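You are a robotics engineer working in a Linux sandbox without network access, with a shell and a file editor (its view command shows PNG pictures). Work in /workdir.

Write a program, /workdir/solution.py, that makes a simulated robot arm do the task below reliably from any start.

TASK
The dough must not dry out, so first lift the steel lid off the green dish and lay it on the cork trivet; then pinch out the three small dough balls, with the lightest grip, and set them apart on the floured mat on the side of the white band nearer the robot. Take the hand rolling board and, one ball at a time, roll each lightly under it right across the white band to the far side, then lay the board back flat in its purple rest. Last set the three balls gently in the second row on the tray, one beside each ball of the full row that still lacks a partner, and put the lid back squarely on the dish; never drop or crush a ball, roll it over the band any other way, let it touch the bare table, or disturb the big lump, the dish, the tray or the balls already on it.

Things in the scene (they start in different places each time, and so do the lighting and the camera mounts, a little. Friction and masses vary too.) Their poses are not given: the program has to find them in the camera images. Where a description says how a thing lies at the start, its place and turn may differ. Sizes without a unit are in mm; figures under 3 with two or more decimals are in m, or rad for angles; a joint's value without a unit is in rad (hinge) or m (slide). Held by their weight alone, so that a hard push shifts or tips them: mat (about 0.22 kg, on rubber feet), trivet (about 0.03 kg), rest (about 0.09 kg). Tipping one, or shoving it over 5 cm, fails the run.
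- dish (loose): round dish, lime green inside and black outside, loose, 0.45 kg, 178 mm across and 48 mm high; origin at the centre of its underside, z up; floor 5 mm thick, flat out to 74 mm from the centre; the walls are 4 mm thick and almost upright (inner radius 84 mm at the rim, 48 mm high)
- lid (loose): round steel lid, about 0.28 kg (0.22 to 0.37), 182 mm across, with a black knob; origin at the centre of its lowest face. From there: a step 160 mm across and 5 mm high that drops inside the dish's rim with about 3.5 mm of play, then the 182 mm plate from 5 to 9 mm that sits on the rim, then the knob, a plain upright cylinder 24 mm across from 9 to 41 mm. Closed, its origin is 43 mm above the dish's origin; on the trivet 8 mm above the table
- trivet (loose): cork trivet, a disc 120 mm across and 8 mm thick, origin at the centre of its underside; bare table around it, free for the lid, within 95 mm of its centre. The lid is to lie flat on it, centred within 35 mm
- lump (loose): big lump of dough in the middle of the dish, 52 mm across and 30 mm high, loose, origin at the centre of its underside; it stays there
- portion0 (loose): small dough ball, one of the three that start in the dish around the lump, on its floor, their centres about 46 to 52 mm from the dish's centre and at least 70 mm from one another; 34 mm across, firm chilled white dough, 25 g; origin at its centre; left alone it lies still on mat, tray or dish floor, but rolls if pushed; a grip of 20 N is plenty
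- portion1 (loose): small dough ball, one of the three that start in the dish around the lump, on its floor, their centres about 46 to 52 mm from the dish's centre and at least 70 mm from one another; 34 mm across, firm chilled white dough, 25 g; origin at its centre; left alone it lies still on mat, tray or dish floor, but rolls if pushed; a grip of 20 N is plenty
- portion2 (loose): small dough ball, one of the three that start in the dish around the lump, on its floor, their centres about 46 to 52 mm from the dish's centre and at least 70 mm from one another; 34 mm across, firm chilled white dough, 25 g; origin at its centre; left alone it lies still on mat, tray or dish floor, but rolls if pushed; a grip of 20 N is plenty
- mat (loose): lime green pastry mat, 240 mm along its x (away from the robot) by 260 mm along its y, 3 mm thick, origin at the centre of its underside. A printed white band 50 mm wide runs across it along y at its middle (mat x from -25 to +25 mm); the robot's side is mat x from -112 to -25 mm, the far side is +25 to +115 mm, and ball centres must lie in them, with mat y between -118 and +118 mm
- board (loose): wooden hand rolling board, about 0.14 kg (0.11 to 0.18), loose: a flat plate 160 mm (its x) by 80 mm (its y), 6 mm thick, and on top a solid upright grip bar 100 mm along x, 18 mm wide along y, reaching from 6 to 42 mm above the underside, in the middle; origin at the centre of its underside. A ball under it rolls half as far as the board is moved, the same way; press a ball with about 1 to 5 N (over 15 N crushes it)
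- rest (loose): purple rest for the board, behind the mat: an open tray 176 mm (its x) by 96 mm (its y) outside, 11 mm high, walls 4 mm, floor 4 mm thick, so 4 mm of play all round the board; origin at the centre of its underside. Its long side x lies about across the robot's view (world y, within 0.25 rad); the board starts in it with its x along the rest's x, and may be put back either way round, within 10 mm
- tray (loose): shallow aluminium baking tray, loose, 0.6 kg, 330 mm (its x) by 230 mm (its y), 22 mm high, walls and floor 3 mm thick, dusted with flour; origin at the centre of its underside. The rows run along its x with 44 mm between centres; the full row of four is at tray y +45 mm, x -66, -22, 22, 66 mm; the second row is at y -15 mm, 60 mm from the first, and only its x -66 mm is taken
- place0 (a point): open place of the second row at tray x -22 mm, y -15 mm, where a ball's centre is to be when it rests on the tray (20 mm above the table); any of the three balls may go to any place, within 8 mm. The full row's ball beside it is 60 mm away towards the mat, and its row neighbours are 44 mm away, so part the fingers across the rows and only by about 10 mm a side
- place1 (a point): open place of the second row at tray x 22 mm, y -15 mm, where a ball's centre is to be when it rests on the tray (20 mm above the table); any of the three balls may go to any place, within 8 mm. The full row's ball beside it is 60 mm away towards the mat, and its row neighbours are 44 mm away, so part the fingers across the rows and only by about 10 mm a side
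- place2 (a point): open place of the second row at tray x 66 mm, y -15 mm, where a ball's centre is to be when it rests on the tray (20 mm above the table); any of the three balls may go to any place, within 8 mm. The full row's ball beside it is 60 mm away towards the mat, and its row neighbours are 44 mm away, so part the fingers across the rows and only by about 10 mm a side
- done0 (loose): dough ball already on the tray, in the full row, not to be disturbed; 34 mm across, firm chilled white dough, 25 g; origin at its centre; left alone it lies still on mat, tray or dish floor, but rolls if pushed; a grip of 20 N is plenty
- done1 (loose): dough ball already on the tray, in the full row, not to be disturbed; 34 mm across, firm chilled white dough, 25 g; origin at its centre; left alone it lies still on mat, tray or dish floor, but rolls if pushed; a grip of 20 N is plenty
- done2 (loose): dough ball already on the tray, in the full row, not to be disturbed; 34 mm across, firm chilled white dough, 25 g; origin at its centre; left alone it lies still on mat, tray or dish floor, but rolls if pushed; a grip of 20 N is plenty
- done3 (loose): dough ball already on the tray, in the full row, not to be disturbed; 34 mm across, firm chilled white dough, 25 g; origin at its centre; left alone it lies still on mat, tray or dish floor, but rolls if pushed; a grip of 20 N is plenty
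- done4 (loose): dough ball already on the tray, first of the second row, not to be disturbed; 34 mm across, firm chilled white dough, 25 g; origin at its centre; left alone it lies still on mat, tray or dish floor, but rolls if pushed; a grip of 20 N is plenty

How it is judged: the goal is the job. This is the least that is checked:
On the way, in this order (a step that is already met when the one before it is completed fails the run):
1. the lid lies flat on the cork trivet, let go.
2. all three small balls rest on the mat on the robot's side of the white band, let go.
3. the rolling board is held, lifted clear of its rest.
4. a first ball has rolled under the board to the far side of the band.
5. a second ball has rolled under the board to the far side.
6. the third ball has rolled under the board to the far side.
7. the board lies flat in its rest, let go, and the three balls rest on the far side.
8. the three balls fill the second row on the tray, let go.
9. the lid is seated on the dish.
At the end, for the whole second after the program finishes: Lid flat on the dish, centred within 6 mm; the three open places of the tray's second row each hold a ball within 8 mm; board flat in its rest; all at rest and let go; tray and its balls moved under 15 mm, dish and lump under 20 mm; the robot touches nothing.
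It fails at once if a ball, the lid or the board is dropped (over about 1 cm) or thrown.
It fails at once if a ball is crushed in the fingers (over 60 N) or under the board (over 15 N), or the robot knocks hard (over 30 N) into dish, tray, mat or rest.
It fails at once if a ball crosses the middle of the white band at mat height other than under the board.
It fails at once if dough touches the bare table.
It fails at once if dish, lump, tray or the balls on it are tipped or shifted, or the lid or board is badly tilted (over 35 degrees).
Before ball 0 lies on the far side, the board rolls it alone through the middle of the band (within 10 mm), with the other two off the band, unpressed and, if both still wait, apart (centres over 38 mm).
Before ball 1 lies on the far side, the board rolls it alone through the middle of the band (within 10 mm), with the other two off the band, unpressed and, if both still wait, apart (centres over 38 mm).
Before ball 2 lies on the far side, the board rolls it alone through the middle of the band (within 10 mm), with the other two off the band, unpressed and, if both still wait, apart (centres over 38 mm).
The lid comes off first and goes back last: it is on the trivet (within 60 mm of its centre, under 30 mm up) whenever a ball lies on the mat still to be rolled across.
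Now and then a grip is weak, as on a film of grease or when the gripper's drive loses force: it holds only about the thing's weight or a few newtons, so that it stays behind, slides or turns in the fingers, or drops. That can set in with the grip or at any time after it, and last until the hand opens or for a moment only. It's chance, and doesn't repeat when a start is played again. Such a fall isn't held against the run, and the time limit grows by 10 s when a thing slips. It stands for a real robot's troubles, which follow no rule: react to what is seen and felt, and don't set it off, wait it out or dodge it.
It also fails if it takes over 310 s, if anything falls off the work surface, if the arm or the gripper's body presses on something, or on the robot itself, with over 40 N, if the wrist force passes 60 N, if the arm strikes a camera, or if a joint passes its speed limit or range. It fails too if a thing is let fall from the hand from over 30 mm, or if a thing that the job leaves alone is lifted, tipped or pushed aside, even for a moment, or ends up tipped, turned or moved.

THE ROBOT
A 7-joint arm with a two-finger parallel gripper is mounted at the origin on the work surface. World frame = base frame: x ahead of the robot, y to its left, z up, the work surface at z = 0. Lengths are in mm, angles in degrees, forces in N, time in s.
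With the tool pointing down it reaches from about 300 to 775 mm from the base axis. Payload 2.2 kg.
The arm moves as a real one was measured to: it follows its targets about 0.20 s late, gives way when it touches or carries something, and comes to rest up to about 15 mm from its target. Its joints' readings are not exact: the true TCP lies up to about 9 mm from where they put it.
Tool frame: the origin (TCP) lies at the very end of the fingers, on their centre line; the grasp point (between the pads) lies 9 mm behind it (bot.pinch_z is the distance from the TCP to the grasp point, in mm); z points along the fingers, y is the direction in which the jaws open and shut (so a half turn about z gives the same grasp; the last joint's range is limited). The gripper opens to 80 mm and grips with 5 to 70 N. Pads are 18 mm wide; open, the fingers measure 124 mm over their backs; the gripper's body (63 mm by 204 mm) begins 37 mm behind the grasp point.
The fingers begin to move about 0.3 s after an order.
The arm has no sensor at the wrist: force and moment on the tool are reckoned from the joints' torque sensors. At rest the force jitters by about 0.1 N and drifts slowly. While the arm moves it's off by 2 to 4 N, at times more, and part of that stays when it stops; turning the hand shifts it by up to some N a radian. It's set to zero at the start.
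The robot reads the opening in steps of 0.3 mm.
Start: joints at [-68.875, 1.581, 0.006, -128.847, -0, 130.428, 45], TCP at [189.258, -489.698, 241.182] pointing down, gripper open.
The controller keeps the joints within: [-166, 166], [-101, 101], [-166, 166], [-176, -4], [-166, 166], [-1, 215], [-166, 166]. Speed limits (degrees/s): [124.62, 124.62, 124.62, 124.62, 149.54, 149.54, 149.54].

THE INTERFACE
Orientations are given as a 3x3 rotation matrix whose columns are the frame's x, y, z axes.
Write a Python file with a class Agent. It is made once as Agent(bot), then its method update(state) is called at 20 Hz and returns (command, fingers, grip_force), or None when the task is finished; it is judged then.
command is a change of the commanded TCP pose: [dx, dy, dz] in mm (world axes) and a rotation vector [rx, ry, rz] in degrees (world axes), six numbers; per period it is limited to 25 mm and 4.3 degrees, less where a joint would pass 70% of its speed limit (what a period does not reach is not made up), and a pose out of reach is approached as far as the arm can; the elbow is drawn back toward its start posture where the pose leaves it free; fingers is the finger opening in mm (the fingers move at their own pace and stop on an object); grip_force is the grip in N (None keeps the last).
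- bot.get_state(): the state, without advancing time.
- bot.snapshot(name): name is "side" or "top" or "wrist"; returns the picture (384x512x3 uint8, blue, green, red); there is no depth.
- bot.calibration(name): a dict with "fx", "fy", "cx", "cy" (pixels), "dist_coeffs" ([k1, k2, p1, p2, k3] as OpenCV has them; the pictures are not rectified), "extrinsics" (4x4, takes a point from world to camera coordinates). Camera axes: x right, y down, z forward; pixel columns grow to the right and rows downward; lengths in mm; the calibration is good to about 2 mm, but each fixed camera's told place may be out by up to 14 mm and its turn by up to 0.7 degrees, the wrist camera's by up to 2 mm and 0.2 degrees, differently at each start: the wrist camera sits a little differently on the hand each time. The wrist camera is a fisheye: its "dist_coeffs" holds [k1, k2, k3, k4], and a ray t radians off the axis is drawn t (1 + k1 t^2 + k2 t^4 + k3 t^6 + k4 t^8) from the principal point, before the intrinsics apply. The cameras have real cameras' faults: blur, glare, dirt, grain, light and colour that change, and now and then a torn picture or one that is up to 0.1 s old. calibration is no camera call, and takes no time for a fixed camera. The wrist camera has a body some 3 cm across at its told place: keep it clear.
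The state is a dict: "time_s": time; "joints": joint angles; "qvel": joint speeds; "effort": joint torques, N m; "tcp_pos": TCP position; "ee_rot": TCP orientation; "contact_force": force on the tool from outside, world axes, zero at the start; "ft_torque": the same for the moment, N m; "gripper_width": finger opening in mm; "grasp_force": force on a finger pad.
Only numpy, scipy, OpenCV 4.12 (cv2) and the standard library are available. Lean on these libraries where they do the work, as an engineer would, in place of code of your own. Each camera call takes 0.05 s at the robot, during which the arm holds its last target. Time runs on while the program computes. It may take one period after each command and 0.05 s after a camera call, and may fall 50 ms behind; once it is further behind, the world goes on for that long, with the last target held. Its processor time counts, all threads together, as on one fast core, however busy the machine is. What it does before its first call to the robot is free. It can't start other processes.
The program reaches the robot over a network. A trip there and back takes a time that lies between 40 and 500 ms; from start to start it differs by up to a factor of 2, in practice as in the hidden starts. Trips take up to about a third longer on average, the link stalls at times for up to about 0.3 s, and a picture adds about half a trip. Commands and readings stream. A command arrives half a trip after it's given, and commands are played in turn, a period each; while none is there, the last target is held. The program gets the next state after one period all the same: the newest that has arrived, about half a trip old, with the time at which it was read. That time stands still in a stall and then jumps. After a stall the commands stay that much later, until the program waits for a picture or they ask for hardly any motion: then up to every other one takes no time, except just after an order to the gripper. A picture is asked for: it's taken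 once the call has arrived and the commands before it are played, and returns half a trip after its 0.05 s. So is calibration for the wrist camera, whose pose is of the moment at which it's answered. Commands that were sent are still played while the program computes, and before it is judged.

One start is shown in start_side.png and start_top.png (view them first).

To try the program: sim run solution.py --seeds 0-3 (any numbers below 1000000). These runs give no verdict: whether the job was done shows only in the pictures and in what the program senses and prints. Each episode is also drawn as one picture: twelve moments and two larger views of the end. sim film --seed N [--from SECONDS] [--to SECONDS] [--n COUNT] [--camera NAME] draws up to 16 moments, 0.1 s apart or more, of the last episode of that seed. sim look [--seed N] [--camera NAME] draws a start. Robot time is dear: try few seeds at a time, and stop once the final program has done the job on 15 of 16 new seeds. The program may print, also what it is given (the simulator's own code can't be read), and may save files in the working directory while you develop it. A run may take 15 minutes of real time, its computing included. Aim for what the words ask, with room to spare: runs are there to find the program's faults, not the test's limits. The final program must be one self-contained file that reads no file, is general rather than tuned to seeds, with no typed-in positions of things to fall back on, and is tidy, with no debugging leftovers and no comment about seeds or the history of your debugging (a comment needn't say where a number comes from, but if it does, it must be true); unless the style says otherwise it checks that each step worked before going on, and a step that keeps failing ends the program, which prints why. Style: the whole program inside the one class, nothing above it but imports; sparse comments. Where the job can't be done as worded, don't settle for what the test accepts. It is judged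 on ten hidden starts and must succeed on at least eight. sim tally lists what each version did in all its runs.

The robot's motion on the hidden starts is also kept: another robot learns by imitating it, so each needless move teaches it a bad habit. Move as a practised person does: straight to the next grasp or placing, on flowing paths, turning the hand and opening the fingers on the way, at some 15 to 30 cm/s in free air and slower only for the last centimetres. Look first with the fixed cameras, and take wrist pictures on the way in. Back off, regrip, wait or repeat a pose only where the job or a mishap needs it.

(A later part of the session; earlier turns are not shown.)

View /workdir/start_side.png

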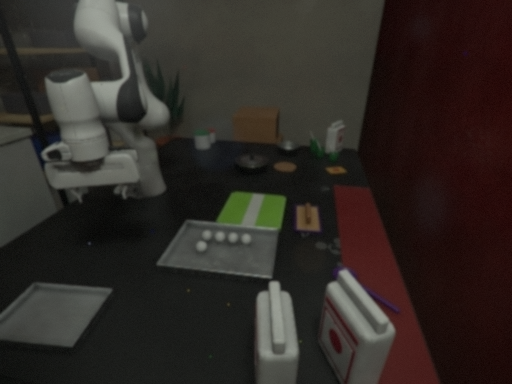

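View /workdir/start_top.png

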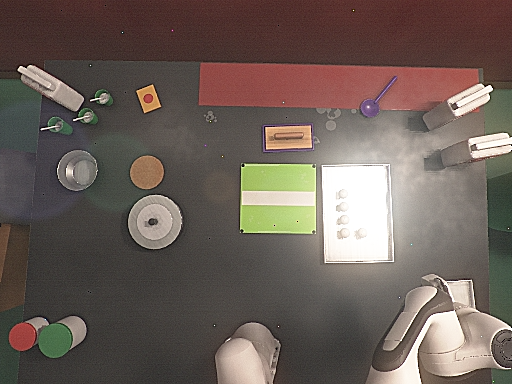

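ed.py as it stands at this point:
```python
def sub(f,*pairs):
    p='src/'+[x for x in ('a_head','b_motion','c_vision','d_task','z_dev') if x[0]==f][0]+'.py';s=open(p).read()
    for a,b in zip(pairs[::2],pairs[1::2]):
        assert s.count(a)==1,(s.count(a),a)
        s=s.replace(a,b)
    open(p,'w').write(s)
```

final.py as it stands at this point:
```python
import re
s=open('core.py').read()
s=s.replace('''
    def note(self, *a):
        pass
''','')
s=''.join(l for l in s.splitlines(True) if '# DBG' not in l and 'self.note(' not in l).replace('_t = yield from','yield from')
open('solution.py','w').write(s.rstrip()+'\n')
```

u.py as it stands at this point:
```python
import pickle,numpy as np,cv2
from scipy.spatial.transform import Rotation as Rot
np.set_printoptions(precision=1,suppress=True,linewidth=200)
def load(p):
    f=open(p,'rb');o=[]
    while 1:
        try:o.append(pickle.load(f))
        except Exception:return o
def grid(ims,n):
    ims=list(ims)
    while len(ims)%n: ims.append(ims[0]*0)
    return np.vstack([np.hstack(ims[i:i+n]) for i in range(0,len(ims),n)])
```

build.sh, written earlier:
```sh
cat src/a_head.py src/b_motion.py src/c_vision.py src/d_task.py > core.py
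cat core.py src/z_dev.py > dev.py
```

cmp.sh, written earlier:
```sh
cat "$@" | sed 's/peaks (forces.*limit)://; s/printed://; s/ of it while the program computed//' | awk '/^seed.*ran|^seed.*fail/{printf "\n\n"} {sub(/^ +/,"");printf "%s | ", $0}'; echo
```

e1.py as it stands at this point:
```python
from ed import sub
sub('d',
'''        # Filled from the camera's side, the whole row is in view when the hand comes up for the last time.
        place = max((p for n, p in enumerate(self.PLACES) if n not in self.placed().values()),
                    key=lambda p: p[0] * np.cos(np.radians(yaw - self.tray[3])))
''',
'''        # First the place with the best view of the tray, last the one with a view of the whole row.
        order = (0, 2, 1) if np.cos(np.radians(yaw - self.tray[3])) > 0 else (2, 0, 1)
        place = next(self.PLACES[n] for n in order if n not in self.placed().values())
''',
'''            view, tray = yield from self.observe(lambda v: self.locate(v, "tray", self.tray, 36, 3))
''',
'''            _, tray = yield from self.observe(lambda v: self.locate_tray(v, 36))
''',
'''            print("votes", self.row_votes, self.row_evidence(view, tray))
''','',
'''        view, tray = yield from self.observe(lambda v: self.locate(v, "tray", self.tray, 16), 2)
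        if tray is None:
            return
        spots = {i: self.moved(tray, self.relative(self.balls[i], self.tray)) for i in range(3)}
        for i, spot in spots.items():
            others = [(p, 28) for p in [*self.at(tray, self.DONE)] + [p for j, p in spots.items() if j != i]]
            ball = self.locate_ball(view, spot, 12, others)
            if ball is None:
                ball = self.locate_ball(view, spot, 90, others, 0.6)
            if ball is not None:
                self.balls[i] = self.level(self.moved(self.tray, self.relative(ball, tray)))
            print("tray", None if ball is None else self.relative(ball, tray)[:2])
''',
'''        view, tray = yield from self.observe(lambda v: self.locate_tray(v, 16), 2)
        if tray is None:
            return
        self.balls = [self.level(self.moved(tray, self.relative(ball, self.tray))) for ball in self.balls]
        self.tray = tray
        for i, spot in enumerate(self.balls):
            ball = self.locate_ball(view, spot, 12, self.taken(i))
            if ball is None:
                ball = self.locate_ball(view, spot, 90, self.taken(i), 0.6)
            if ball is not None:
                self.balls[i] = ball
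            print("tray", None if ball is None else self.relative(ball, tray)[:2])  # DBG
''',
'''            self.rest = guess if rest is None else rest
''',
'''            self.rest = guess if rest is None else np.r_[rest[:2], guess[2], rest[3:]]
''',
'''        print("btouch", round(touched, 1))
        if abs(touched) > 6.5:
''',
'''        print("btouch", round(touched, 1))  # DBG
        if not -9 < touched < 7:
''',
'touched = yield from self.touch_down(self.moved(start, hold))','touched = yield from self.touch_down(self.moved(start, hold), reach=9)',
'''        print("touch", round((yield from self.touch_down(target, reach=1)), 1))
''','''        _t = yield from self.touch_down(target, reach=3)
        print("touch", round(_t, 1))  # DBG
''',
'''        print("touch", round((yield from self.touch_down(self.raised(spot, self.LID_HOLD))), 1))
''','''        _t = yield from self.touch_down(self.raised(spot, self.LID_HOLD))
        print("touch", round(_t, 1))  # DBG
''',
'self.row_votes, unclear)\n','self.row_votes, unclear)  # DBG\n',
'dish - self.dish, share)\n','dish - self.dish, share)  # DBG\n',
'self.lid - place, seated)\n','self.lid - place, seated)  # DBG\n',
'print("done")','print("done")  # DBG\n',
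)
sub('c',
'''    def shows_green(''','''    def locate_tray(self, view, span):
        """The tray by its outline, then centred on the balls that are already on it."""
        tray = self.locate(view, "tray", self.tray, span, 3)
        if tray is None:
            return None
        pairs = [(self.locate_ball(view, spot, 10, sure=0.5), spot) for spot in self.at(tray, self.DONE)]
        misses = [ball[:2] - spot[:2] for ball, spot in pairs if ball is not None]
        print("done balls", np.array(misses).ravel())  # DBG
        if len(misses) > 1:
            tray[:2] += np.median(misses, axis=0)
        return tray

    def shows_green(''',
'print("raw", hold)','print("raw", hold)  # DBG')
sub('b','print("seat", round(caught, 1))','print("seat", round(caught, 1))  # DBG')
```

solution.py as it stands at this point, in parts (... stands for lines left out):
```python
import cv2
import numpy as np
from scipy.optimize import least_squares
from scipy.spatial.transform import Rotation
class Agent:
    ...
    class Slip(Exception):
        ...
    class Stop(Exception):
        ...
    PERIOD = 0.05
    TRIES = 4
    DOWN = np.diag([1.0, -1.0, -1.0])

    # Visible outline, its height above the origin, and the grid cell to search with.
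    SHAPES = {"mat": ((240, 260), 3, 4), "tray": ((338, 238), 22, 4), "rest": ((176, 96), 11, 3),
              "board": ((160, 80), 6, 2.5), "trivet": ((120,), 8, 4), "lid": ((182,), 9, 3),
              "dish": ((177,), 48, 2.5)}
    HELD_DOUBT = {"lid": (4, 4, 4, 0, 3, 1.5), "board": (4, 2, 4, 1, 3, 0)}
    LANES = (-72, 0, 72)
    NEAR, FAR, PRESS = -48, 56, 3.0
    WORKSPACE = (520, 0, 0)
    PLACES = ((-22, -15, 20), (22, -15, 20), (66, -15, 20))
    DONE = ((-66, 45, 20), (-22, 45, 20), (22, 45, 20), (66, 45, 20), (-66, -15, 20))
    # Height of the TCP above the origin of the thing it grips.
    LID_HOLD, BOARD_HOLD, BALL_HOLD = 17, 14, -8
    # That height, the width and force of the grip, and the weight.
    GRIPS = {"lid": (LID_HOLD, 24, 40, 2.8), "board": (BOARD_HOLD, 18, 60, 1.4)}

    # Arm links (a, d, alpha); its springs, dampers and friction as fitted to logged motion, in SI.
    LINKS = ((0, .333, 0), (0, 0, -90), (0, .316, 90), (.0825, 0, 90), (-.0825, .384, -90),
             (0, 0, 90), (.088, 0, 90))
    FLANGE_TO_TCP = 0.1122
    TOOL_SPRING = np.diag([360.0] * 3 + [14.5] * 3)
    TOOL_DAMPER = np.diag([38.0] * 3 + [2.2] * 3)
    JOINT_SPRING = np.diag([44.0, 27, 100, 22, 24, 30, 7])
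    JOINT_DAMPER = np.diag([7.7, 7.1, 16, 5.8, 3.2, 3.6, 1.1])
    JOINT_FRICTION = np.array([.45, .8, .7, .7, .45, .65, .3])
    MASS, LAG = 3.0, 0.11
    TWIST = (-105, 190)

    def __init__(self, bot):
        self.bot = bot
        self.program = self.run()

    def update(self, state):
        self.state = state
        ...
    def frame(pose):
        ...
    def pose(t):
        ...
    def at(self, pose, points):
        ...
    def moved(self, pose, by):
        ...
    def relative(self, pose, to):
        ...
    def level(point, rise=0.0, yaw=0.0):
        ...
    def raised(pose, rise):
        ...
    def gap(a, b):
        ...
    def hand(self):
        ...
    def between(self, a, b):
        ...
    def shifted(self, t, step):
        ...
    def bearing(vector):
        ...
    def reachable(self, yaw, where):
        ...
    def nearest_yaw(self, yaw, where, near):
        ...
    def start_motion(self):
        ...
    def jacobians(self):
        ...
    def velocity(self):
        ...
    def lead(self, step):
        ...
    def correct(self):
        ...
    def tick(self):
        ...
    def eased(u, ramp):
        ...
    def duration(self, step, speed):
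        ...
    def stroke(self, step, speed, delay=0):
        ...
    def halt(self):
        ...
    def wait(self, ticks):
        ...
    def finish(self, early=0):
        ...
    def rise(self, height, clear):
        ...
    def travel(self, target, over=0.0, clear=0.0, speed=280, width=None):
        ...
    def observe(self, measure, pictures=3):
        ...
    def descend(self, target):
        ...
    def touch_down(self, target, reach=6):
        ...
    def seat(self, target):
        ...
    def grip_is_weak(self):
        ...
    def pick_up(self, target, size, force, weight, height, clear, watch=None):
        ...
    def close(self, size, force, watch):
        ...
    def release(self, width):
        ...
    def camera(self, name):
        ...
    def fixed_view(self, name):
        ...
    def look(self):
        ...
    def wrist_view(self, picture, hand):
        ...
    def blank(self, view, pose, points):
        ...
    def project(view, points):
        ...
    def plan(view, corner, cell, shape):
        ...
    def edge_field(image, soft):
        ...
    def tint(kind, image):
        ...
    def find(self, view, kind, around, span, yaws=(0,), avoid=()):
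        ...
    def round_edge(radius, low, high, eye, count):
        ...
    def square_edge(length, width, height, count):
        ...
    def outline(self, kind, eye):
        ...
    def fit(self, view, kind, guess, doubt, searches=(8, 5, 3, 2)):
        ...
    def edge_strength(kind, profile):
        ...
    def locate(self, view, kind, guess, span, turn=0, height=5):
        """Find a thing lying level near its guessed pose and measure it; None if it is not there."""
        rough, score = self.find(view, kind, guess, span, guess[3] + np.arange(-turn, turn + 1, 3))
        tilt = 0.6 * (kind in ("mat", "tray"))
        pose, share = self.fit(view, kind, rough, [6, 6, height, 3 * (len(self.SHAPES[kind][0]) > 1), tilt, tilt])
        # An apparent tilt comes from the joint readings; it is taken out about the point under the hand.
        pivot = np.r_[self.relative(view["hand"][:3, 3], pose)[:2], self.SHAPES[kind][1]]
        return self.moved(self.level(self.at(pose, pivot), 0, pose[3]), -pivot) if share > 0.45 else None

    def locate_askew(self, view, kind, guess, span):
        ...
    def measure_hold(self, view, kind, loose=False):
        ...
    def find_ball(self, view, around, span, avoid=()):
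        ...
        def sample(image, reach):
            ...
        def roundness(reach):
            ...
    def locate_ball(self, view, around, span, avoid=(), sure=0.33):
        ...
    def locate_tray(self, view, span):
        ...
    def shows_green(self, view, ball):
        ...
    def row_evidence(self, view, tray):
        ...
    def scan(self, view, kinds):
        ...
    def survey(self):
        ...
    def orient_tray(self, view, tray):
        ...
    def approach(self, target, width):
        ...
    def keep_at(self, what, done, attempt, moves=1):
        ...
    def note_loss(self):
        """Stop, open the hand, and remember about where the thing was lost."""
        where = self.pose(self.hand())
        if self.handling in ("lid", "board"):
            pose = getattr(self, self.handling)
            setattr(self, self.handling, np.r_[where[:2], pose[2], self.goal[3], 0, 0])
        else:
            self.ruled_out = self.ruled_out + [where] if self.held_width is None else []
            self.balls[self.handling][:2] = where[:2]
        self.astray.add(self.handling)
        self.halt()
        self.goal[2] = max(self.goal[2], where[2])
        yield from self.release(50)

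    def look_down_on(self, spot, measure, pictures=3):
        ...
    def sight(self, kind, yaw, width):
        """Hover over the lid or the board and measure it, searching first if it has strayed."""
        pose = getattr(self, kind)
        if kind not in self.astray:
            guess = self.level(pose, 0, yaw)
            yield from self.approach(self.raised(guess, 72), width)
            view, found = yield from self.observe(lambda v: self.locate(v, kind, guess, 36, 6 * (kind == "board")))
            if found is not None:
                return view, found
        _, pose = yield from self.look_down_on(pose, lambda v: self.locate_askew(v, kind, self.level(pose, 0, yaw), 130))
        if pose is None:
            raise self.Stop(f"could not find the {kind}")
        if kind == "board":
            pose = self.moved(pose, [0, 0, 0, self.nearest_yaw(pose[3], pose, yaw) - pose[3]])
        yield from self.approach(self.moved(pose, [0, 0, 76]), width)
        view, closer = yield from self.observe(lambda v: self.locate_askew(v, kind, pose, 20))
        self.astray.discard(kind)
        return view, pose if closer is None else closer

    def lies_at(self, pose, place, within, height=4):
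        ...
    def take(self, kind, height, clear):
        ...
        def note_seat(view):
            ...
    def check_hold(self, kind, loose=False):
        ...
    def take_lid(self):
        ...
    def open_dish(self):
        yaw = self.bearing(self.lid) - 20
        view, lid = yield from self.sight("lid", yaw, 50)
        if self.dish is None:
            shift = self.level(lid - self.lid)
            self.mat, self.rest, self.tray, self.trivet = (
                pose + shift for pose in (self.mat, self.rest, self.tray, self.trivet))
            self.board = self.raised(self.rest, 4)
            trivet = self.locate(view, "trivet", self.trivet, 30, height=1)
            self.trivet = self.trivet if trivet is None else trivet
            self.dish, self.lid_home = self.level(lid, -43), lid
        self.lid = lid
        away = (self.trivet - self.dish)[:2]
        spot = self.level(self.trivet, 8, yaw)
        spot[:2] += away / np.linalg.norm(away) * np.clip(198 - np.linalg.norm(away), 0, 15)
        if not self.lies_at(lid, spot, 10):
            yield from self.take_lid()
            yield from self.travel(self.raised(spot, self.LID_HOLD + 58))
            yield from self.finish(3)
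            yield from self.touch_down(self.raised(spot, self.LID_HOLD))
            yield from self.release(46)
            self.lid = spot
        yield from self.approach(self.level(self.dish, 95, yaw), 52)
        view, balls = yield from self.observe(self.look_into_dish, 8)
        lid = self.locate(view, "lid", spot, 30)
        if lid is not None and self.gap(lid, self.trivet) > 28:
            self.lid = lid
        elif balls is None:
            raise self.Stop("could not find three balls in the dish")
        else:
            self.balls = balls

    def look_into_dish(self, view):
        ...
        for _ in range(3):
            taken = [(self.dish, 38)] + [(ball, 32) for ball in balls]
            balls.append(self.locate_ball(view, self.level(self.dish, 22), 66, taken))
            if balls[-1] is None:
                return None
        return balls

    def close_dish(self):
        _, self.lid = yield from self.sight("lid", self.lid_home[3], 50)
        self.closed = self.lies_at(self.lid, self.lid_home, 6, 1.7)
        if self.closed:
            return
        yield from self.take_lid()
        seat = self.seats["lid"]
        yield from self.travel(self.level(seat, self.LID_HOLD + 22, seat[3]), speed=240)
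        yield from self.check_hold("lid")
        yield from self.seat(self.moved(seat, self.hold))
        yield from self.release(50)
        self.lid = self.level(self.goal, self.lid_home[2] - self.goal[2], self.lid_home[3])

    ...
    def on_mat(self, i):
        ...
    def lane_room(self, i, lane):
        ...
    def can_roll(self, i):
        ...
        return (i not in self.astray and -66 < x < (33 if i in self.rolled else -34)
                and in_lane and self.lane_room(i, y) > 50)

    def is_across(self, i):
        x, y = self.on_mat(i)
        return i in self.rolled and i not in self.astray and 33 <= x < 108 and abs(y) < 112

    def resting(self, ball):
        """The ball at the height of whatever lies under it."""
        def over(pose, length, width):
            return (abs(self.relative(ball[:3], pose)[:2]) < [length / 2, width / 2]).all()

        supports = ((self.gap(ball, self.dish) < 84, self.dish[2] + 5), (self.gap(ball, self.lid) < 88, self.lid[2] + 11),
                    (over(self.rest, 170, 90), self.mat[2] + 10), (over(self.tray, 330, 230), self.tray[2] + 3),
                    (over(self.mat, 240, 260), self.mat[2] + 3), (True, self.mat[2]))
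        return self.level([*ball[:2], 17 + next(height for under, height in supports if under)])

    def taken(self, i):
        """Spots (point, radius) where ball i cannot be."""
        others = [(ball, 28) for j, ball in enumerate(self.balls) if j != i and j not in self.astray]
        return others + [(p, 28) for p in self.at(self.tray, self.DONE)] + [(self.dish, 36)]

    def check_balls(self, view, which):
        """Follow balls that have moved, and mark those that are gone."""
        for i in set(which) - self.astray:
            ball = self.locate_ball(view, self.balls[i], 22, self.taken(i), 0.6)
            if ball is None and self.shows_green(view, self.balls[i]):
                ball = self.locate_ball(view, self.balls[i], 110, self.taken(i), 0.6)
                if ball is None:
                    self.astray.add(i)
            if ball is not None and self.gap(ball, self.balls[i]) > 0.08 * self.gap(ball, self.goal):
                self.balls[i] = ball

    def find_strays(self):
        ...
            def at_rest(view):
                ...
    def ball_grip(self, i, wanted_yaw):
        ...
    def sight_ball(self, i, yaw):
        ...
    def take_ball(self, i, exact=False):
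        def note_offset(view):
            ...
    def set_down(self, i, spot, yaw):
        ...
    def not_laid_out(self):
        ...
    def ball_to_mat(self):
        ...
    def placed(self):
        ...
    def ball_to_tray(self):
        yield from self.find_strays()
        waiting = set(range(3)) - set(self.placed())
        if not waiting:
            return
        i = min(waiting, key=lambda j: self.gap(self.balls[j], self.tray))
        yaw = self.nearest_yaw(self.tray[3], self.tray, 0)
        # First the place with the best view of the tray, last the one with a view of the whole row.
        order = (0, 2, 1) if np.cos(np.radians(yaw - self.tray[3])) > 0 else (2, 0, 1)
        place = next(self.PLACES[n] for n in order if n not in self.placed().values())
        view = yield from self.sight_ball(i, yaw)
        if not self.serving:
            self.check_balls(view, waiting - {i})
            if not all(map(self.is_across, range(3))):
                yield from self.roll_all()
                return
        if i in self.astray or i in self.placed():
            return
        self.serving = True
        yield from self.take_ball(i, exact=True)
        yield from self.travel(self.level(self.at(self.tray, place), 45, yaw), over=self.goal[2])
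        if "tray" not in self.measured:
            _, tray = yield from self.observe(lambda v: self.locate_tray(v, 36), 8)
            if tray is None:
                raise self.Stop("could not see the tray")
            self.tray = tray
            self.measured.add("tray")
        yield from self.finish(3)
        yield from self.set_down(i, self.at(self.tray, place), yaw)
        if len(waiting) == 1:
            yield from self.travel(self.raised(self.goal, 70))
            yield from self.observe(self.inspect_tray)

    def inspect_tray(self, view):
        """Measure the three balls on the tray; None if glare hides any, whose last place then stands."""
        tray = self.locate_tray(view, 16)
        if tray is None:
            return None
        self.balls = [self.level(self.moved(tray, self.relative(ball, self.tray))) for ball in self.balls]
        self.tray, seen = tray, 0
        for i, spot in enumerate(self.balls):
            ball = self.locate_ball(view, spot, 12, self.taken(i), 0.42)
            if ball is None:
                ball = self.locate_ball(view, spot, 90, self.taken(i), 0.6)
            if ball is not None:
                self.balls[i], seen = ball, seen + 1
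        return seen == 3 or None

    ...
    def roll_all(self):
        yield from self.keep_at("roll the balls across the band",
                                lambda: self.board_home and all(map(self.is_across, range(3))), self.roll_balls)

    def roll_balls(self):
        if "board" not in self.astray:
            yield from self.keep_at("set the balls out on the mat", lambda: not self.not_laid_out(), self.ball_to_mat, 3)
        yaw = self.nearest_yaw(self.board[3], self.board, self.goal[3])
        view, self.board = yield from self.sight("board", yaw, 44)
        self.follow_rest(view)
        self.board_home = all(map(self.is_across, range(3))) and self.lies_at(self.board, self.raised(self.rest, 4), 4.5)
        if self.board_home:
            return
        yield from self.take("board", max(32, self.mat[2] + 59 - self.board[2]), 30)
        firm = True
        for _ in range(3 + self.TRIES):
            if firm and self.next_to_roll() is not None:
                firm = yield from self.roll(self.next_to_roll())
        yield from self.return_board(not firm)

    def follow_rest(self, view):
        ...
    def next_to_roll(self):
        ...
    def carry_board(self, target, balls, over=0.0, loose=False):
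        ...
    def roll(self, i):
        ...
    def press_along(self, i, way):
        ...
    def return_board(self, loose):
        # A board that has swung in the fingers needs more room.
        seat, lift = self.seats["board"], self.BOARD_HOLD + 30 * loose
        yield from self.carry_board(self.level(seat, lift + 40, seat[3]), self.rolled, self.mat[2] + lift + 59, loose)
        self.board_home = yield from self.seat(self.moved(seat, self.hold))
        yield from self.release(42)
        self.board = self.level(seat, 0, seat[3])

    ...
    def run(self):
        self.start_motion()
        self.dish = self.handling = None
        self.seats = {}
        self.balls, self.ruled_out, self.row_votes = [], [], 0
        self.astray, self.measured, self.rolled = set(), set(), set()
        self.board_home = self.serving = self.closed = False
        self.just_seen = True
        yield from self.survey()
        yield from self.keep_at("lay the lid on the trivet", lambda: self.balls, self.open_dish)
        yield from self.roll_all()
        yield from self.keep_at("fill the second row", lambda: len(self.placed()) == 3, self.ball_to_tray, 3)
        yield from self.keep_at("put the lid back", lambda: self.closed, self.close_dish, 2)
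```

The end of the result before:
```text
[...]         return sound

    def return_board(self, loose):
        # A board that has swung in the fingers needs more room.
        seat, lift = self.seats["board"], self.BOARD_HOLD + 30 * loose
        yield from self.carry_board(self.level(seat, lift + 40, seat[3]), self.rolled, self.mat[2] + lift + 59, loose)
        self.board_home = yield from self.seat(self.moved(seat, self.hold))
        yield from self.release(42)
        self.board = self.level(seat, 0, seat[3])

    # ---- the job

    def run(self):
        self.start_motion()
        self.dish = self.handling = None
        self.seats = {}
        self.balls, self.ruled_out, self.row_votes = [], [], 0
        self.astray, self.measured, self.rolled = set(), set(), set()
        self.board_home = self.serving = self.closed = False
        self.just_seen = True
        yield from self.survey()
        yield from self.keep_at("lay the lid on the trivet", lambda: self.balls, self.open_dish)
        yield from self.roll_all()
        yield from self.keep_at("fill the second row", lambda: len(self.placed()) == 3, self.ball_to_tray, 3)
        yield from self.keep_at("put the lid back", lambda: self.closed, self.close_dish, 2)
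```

```bash
cd /workdir && cat > e9.py <<'EOF'
from ed import sub
sub('a','''    # Arm links (a, d, alpha); its springs, dampers and friction as fitted to logged motion, in SI.
''','''    # Arm links (a, d in m, alpha), and a model of the arm's springs, dampers and friction in SI units.
''','''    HELD_DOUBT =''','''    # How far each part of the pose of a thing between the fingers may be off.
    HELD_DOUBT =''','''    LANES = (-72, 0, 72)
    NEAR, FAR, PRESS = -48, 56, 3.0
''','''    # Mat y of the rolling lanes; mat x where a roll starts and ends.
    LANES, NEAR, FAR = (-72, 0, 72), -48, 56
    PRESS = 3.0
''','''    TWIST = (-105, 190)
''','''    # Range of the hand's yaw about its bearing from the base.
    TWIST = (-105, 190)
''')
sub('c','''        # An apparent tilt comes from the joint readings; it is taken out about the point under the hand.
''','''        # The thing lies level, so the fitted tilt is taken out, about the point under the hand.
''')
sub('d','''        _, pose = yield from self.look_down_on(pose, lambda v: self.locate_askew(v, kind, self.level(pose, 0, yaw), 130))
''','''        _, pose = yield from self.look_down_on(guess, lambda v: self.locate_askew(v, kind, guess, 130))
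''','''        pose = getattr(self, kind)
        if kind not in self.astray:
            guess = self.level(pose, 0, yaw)
''','''        guess = self.level(getattr(self, kind), 0, yaw)
        if kind not in self.astray:
''',
'''        supports = ((self.gap(ball, self.dish) < 84, self.dish[2] + 5), (self.gap(ball, self.lid) < 88, self.lid[2] + 11),
                    (over(self.rest, 170, 90), self.mat[2] + 10), (over(self.tray, 330, 230), self.tray[2] + 3),
                    (over(self.mat, 240, 260), self.mat[2] + 3), (True, self.mat[2]))
''','''        supports = ((self.gap(ball, self.dish) < 84, self.dish[2] + 5),
                    (self.gap(ball, self.lid) < 88, self.lid[2] + 11),
                    (over(self.rest, 170, 90), self.mat[2] + 10),
                    (over(self.tray, 330, 230), self.tray[2] + 3),
                    (over(self.mat, 240, 260), self.mat[2] + 3),
                    (True, self.mat[2]))
''',
'''            yield from self.keep_at("set the balls out on the mat", lambda: not self.not_laid_out(), self.ball_to_mat, 3)
''','''            yield from self.keep_at("set the balls on the mat", lambda: not self.not_laid_out(), self.ball_to_mat, 3)
''',
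'''        self.board_home = all(map(self.is_across, range(3))) and self.lies_at(self.board, self.raised(self.rest, 4), 4.5)
''','''        self.board_home = self.all_across() and self.lies_at(self.board, self.raised(self.rest, 4), 4.5)
''',
'''                                lambda: self.board_home and all(map(self.is_across, range(3))), self.roll_balls)
''','''                                lambda: self.board_home and self.all_across(), self.roll_balls)
''',
'if not all(map(self.is_across, range(3))):','if not self.all_across():',
'''    def resting(''','''    def all_across(self):
        return all(map(self.is_across, range(3)))

    def resting(''',
'''            ball = self.locate_ball(view, spot, 12, self.taken(i), 0.42)
            if ball is None:
                ball = self.locate_ball(view, spot, 90, self.taken(i), 0.6)
''','''            ball = self.locate_ball(view, spot, 18, self.taken(i), 0.5)
''',
'''            if ball is not None and self.gap(ball, self.balls[i]) > 0.08''','''            # The farther from the hand, the rougher the measurement.
            if ball is not None and self.gap(ball, self.balls[i]) > 0.08''',
'''        yield from self.seat(self.moved(seat, self.hold))
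        yield from self.release(50)
''','''        target = self.moved(seat, self.hold)
        if (yield from self.seat(target)):
            self.lid_home[:2] += self.goal[:2] - target[:2]
        yield from self.release(50)
''',
'''    def close_dish(self):
''','''    def close_dish(self):
        """Look at the lid, and unless it lies as it did at the start, put it on the dish."""
''',
'self.dish, self.lid_home = self.level(lid, -43), lid','self.dish, self.lid_home = self.level(lid, -43), lid.copy()',
'''            shift = self.level(lid - self.lid)
''','''            # The top camera's error at the lid holds roughly for the rest of the scene.
            shift = self.level(lid - self.lid)
''',
'''        away = (self.trivet - self.dish)[:2]
''','''        # A little off the trivet's centre if that is needed to keep clear of the dish.
        away = (self.trivet - self.dish)[:2]
''',
'''            self.ruled_out = self.ruled_out + [where]''','''            # Spots where the fingers closed on nothing.
            self.ruled_out = self.ruled_out + [where]''',
'''        self.just_seen = True
''','''        self.just_seen = True
''')
EOF
python3 e9.py; sh build.sh; python3 final.py; awk 'length>120{print FILENAME": "FNR": "length}' solution.py; python3 -m pyflakes solution.py; sed -n '1,62p' solution.py; grep -n "print(" solution.py; python3 - <<'EOF'
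import re
s=open('solution.py').read()
for n in re.findall(r'def (\w+)',s)+re.findall(r'\b([A-Z_]{3,})\b',s):
    if len(re.findall(r'\b'+n+r'\b',s))<2: print('unused',n)
from u import *
S=[r for r in load('d/r19665815.pkl') if r[0]=='s']
t=np.array([r[1]['time_s'] for r in S]);p=np.array([r[1]['tcp_pos'] for r in S]);w=np.array([r[1]['gripper_width'] for r in S])
k=np.r_[True,np.diff(t)>.02];t,p,w=t[k],p[k],w[k]
v=np.linalg.norm(np.diff(p,axis=0),axis=1)/np.diff(t)
im=np.full((900,1900,3),255,np.uint8)
for row in (0,1):
    y0=430+row*450
    for yy in (0,100,200,300): cv2.line(im,(0,y0-yy),(1900,y0-yy),(220,220,220))
    for ys,tt,c in ((v,t[1:],(0,0,200)),(p[:,2]*2,t,(200,0,0)),(w,t,(0,150,0))):
        cv2.polylines(im,[np.c_[(tt-row*50)*37,y0-ys].astype(np.int32)],False,c,1,cv2.LINE_AA)
cv2.imwrite('m.png',im)
EOF
```

View /workdir/m.png

```text
import cv2
import numpy as np
from scipy.optimize import least_squares
from scipy.spatial.transform import Rotation


class Agent:
    """Lid off, three dough balls to the mat, rolled across the band, onto the tray, lid on.

    A pose is (x, y, z, yaw, pitch, roll) in mm and degrees. The hand's pose is that of the TCP
    with z up, so that it is level when the fingers point down.
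    """

    class Slip(Exception):
        pass

    class Stop(Exception):
        pass

    PERIOD = 0.05
    TRIES = 4
    DOWN = np.diag([1.0, -1.0, -1.0])

    # Visible outline, its height above the origin, and the grid cell to search with.
    SHAPES = {"mat": ((240, 260), 3, 4), "tray": ((338, 238), 22, 4), "rest": ((176, 96), 11, 3),
              "board": ((160, 80), 6, 2.5), "trivet": ((120,), 8, 4), "lid": ((182,), 9, 3),
              "dish": ((177,), 48, 2.5)}
    # How far each part of the pose of a thing between the fingers may be off.
    HELD_DOUBT = {"lid": (4, 4, 4, 0, 3, 1.5), "board": (4, 2, 4, 1, 3, 0)}
    # Mat y of the rolling lanes; mat x where a roll starts and ends.
    LANES, NEAR, FAR = (-72, 0, 72), -48, 56
    PRESS = 3.0
    WORKSPACE = (520, 0, 0)
    PLACES = ((-22, -15, 20), (22, -15, 20), (66, -15, 20))
    DONE = ((-66, 45, 20), (-22, 45, 20), (22, 45, 20), (66, 45, 20), (-66, -15, 20))
    # Height of the TCP above the origin of the thing it grips.
    LID_HOLD, BOARD_HOLD, BALL_HOLD = 17, 14, -8
    # That height, the width and force of the grip, and the weight.
    GRIPS = {"lid": (LID_HOLD, 24, 40, 2.8), "board": (BOARD_HOLD, 18, 60, 1.4)}

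    # Arm links (a, d in m, alpha), and a model of the arm's springs, dampers and friction in SI units.
    LINKS = ((0, .333, 0), (0, 0, -90), (0, .316, 90), (.0825, 0, 90), (-.0825, .384, -90),
             (0, 0, 90), (.088, 0, 90))
    FLANGE_TO_TCP = 0.1122
    TOOL_SPRING = np.diag([360.0] * 3 + [14.5] * 3)
    TOOL_DAMPER = np.diag([38.0] * 3 + [2.2] * 3)
    JOINT_SPRING = np.diag([44.0, 27, 100, 22, 24, 30, 7])
    JOINT_DAMPER = np.diag([7.7, 7.1, 16, 5.8, 3.2, 3.6, 1.1])
    JOINT_FRICTION = np.array([.45, .8, .7, .7, .45, .65, .3])
    MASS, LAG = 3.0, 0.11
    # Range of the hand's yaw about its bearing from the base.
    TWIST = (-105, 190)

    def __init__(self, bot):
        self.bot = bot
        self.program = self.run()

    def update(self, state):
        self.state = state
        try:
            return next(self.program, None)
        except self.Stop as reason:
63:            print("stopped:", reason)
357:            print("weak grip, taking it afresh")
735:                print("lost the grip while trying to", what)
1140:            print("the board is loose in the fingers")
1148:        print("the board lost the ball")
unused __init__
unused update
```

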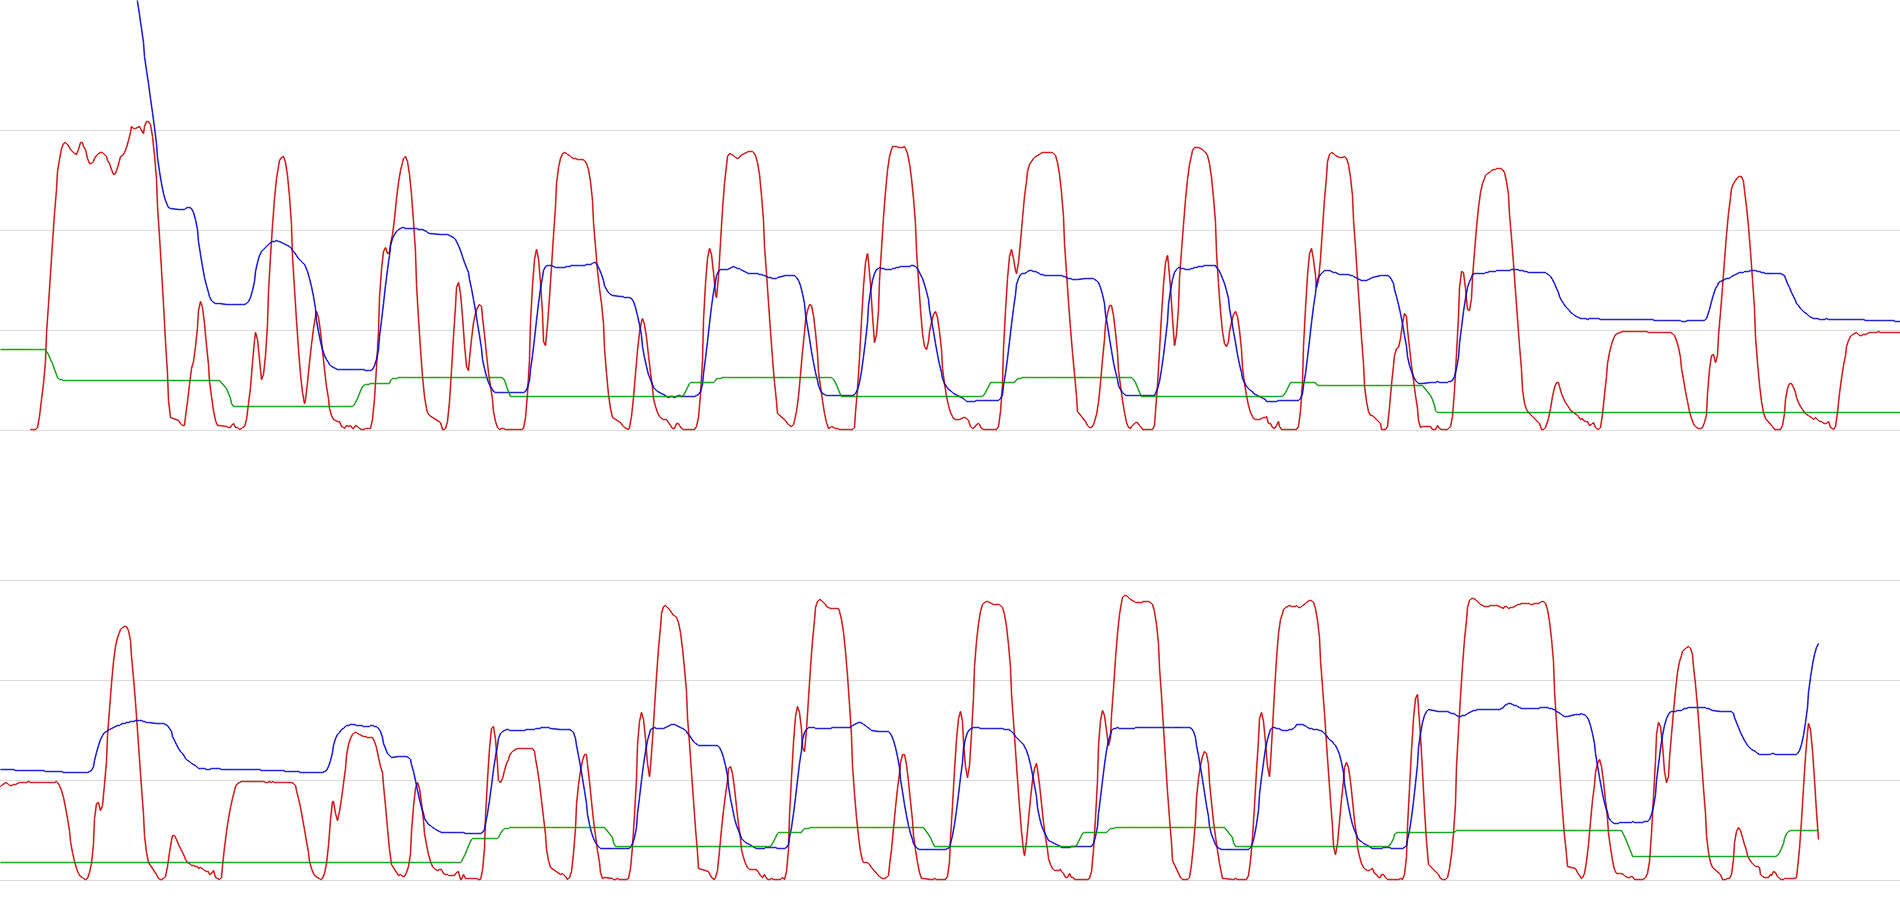

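```bash
cd /workdir && python3 - <<'EOF'
from ed import sub
sub('d','''        print("done")  # DBG
''','''        places = self.at(self.tray, self.PLACES)
        worst = max(self.gap(self.balls[i], places[n]) for i, n in self.placed().items())
        print(f"done: balls within {worst:.1f} mm of their places, lid {self.gap(self.lid, self.lid_home):.1f} mm off")
''')
EOF
sh build.sh; python3 final.py; awk 'length>120{print FILENAME": "FNR": "length}' solution.py; md5sum solution.py; sim run solution.py --seeds 100-103 > f1.txt; sh cmp.sh f1.txt
```

```text
4748f32c78da736e8e69f52b58fd8008  solution.py


seed 100: ran (103.59 s, 0.45 s) | {'wrist_N': 7.92, 'joint_speed': 0.56} |  | done: balls within 2.4 mm of their places, lid 1.7 mm off | 

seed 101: ran (103.42 s, 0.55 s) | {'wrist_N': 4.71, 'joint_speed': 0.53} |  | weak grip, taking it afresh | done: balls within 1.2 mm of their places, lid 1.4 mm off | 

seed 102: ran (104.97 s, 0.4 s) | {'wrist_N': 3.92, 'joint_speed': 0.54} |  | weak grip, taking it afresh | weak grip, taking it afresh | done: balls within 1.3 mm of their places, lid 1.1 mm off | 

seed 103: ran (100.27 s, 0.44 s) | {'wrist_N': 4.86, 'joint_speed': 0.52} |  | done: balls within 1.9 mm of their places, lid 0.4 mm off | seed 100 drawn, picture: /workdir/pics/film_40_100.png | seed 101 drawn, picture: /workdir/pics/film_40_101.png | seed 102 drawn, picture: /workdir/pics/film_40_102.png | seed 103 drawn, picture: /workdir/pics/film_40_103.png | 4 run |
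```

```bash
cd /workdir && sim run solution.py --seeds 104-107 > f2.txt; sh cmp.sh f2.txt; cat > ends.py <<'EOF'
import cv2,glob,sys,os,numpy as np
ims=[]
for s in sys.argv[1:]:
    p=max(glob.glob(f'pics/film_*_{s}.png'),key=os.path.getmtime);im=cv2.imread(p)
    ims.append(cv2.putText(im[675:].copy(),s,(10,60),0,1,(255,0,255),2))
while len(ims)%2: ims.append(ims[0]*0)
cv2.imwrite('m.png',cv2.resize(np.vstack([np.hstack(ims[i:i+2]) for i in range(0,len(ims),2)]),None,fx=.85,fy=.85,interpolation=cv2.INTER_AREA))
EOF
python3 ends.py 100 101 102 103 104 105 106 107
```

View /workdir/m.png

```text


seed 104: ran (102.82 s, 0.82 s) | {'wrist_N': 4.58, 'joint_speed': 0.55} |  | done: balls within 2.0 mm of their places, lid 1.5 mm off | 

seed 105: ran (102.62 s, 0.7 s) | {'wrist_N': 6.21, 'joint_speed': 0.51} |  | done: balls within 3.1 mm of their places, lid 0.9 mm off | 

seed 106: ran (100.21 s, 0.45 s) | {'wrist_N': 4.27, 'joint_speed': 0.52} |  | done: balls within 1.9 mm of their places, lid 1.3 mm off | 

seed 107: ran (103.59 s, 0.46 s) | {'wrist_N': 5.55, 'joint_speed': 0.54} |  | weak grip, taking it afresh | weak grip, taking it afresh | done: balls within 1.6 mm of their places, lid 0.8 mm off | seed 104 drawn, picture: /workdir/pics/film_44_104.png | seed 105 drawn, picture: /workdir/pics/film_44_105.png | seed 106 drawn, picture: /workdir/pics/film_44_106.png | seed 107 drawn, picture: /workdir/pics/film_44_107.png | 4 run |
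```

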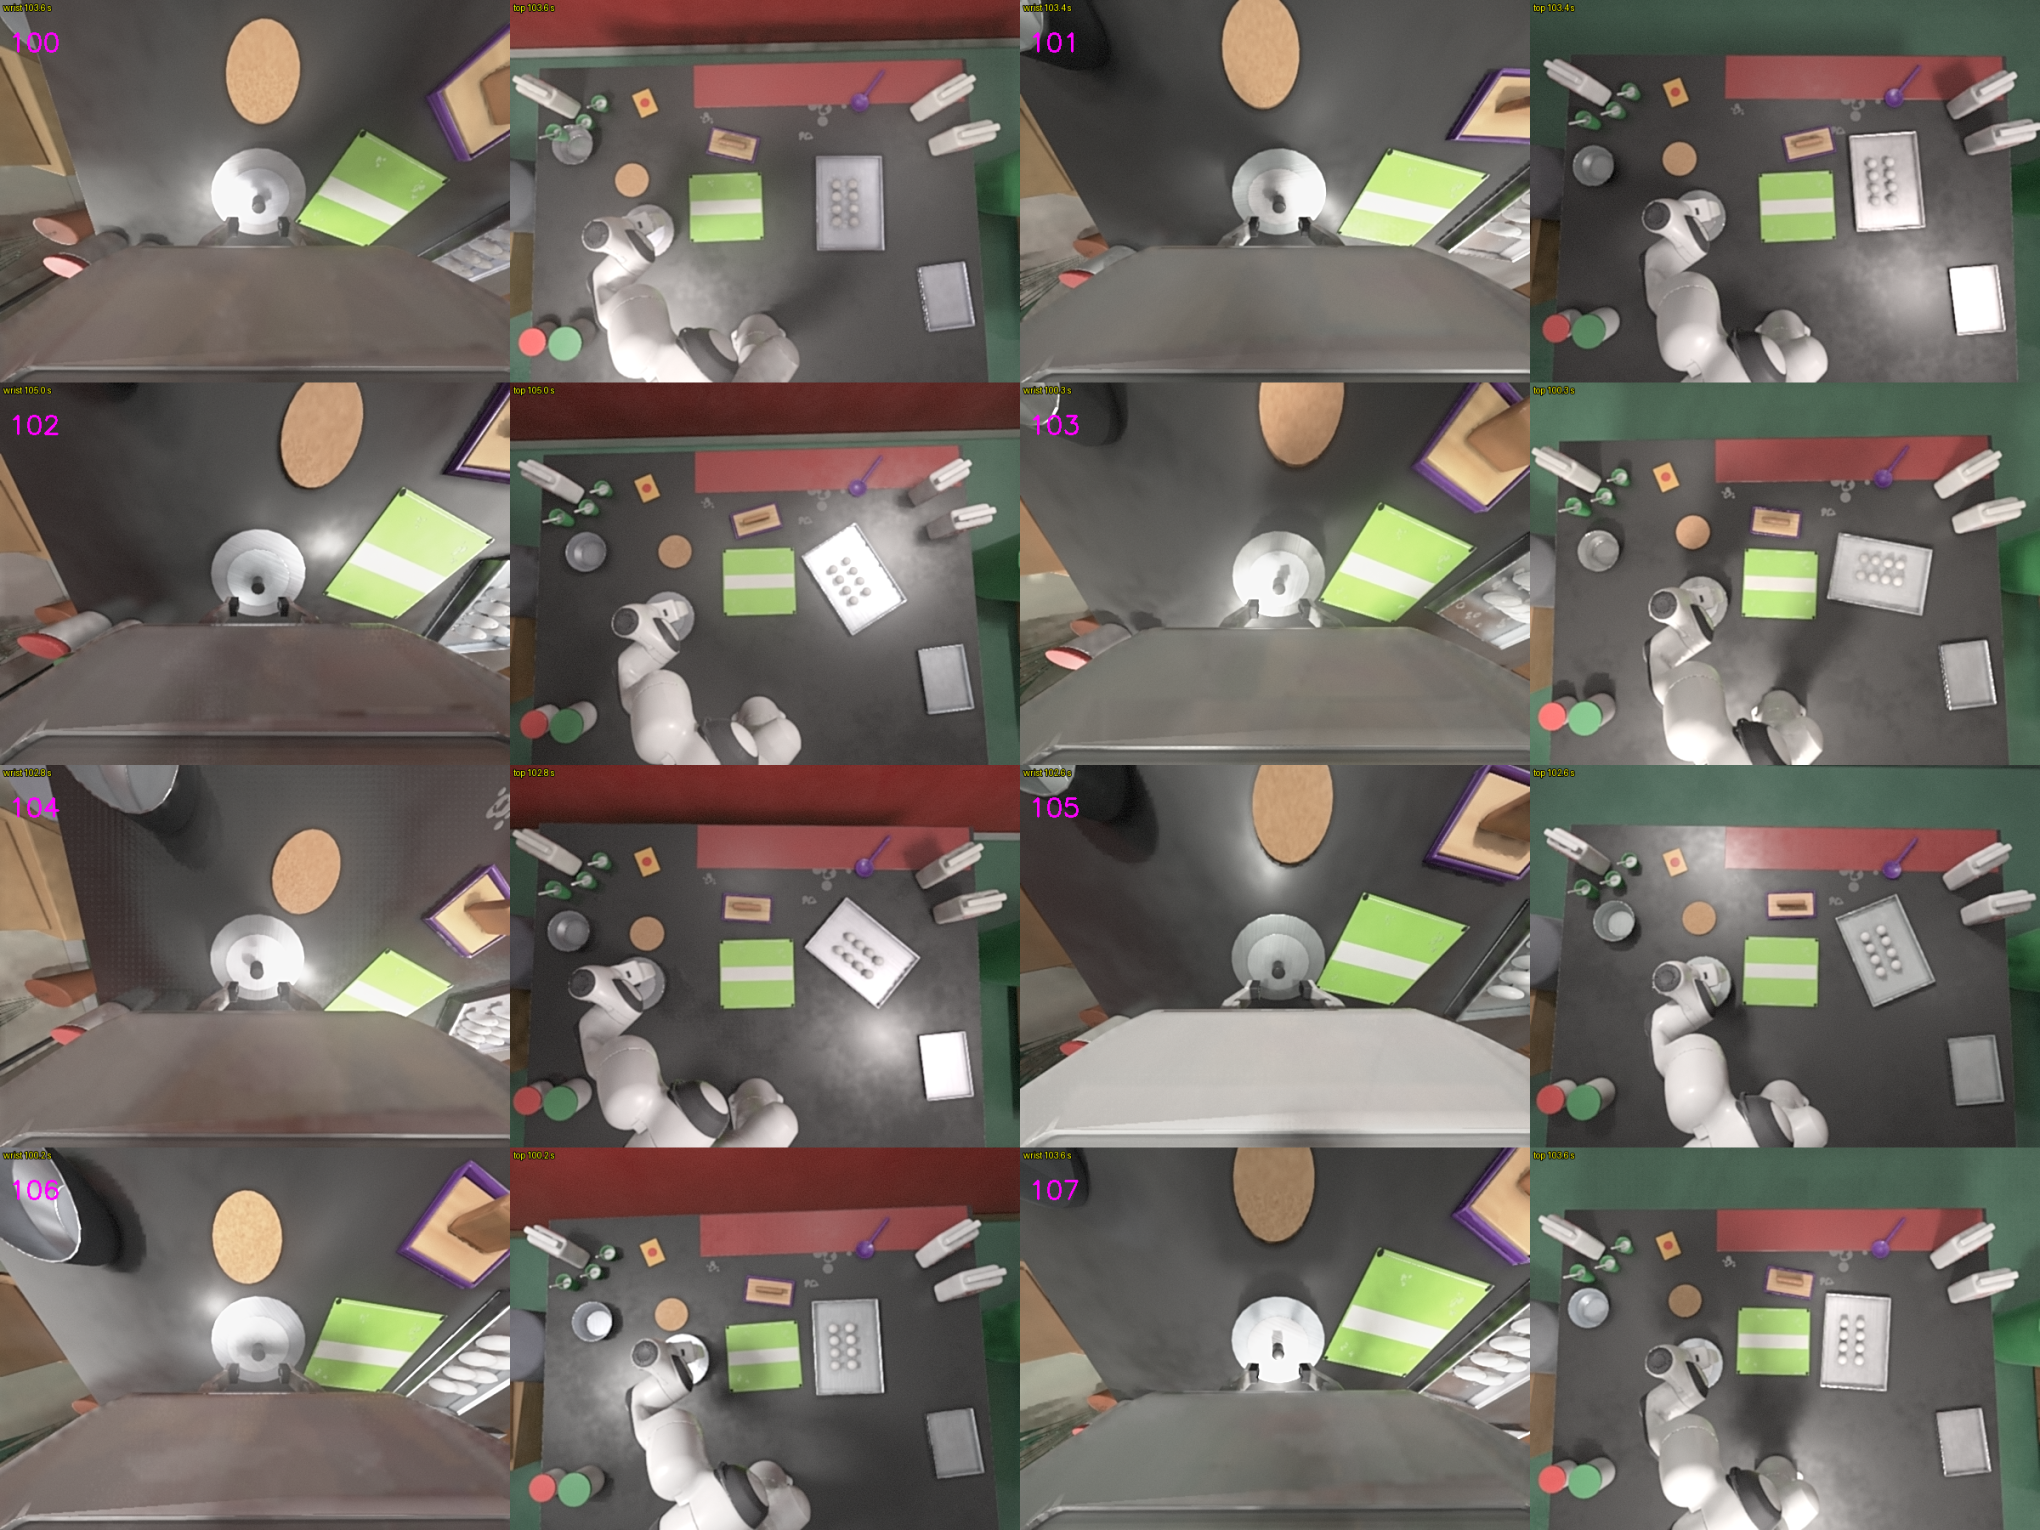

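```bash
cd /workdir && sim run solution.py --seeds 108-111 > f3.txt; sh cmp.sh f3.txt
```

```text


seed 108: ran (104.62 s, 0.51 s) | {'wrist_N': 4.0, 'joint_speed': 0.56} |  | weak grip, taking it afresh | done: balls within 3.7 mm of their places, lid 0.8 mm off | 

seed 109: ran (106.57 s, 0.53 s) | {'wrist_N': 5.48, 'joint_speed': 0.58} |  | weak grip, taking it afresh | done: balls within 3.7 mm of their places, lid 0.8 mm off | 

seed 110: ran (103.26 s, 0.56 s) | {'wrist_N': 4.67, 'joint_speed': 0.57} |  | done: balls within 2.4 mm of their places, lid 0.7 mm off | 

seed 111: ran (100.07 s, 0.54 s) | {'wrist_N': 4.56, 'joint_speed': 0.54} |  | done: balls within 2.3 mm of their places, lid 0.7 mm off | seed 108 drawn, picture: /workdir/pics/film_48_108.png | seed 109 drawn, picture: /workdir/pics/film_48_109.png | seed 110 drawn, picture: /workdir/pics/film_48_110.png | seed 111 drawn, picture: /workdir/pics/film_48_111.png | 4 run |
```

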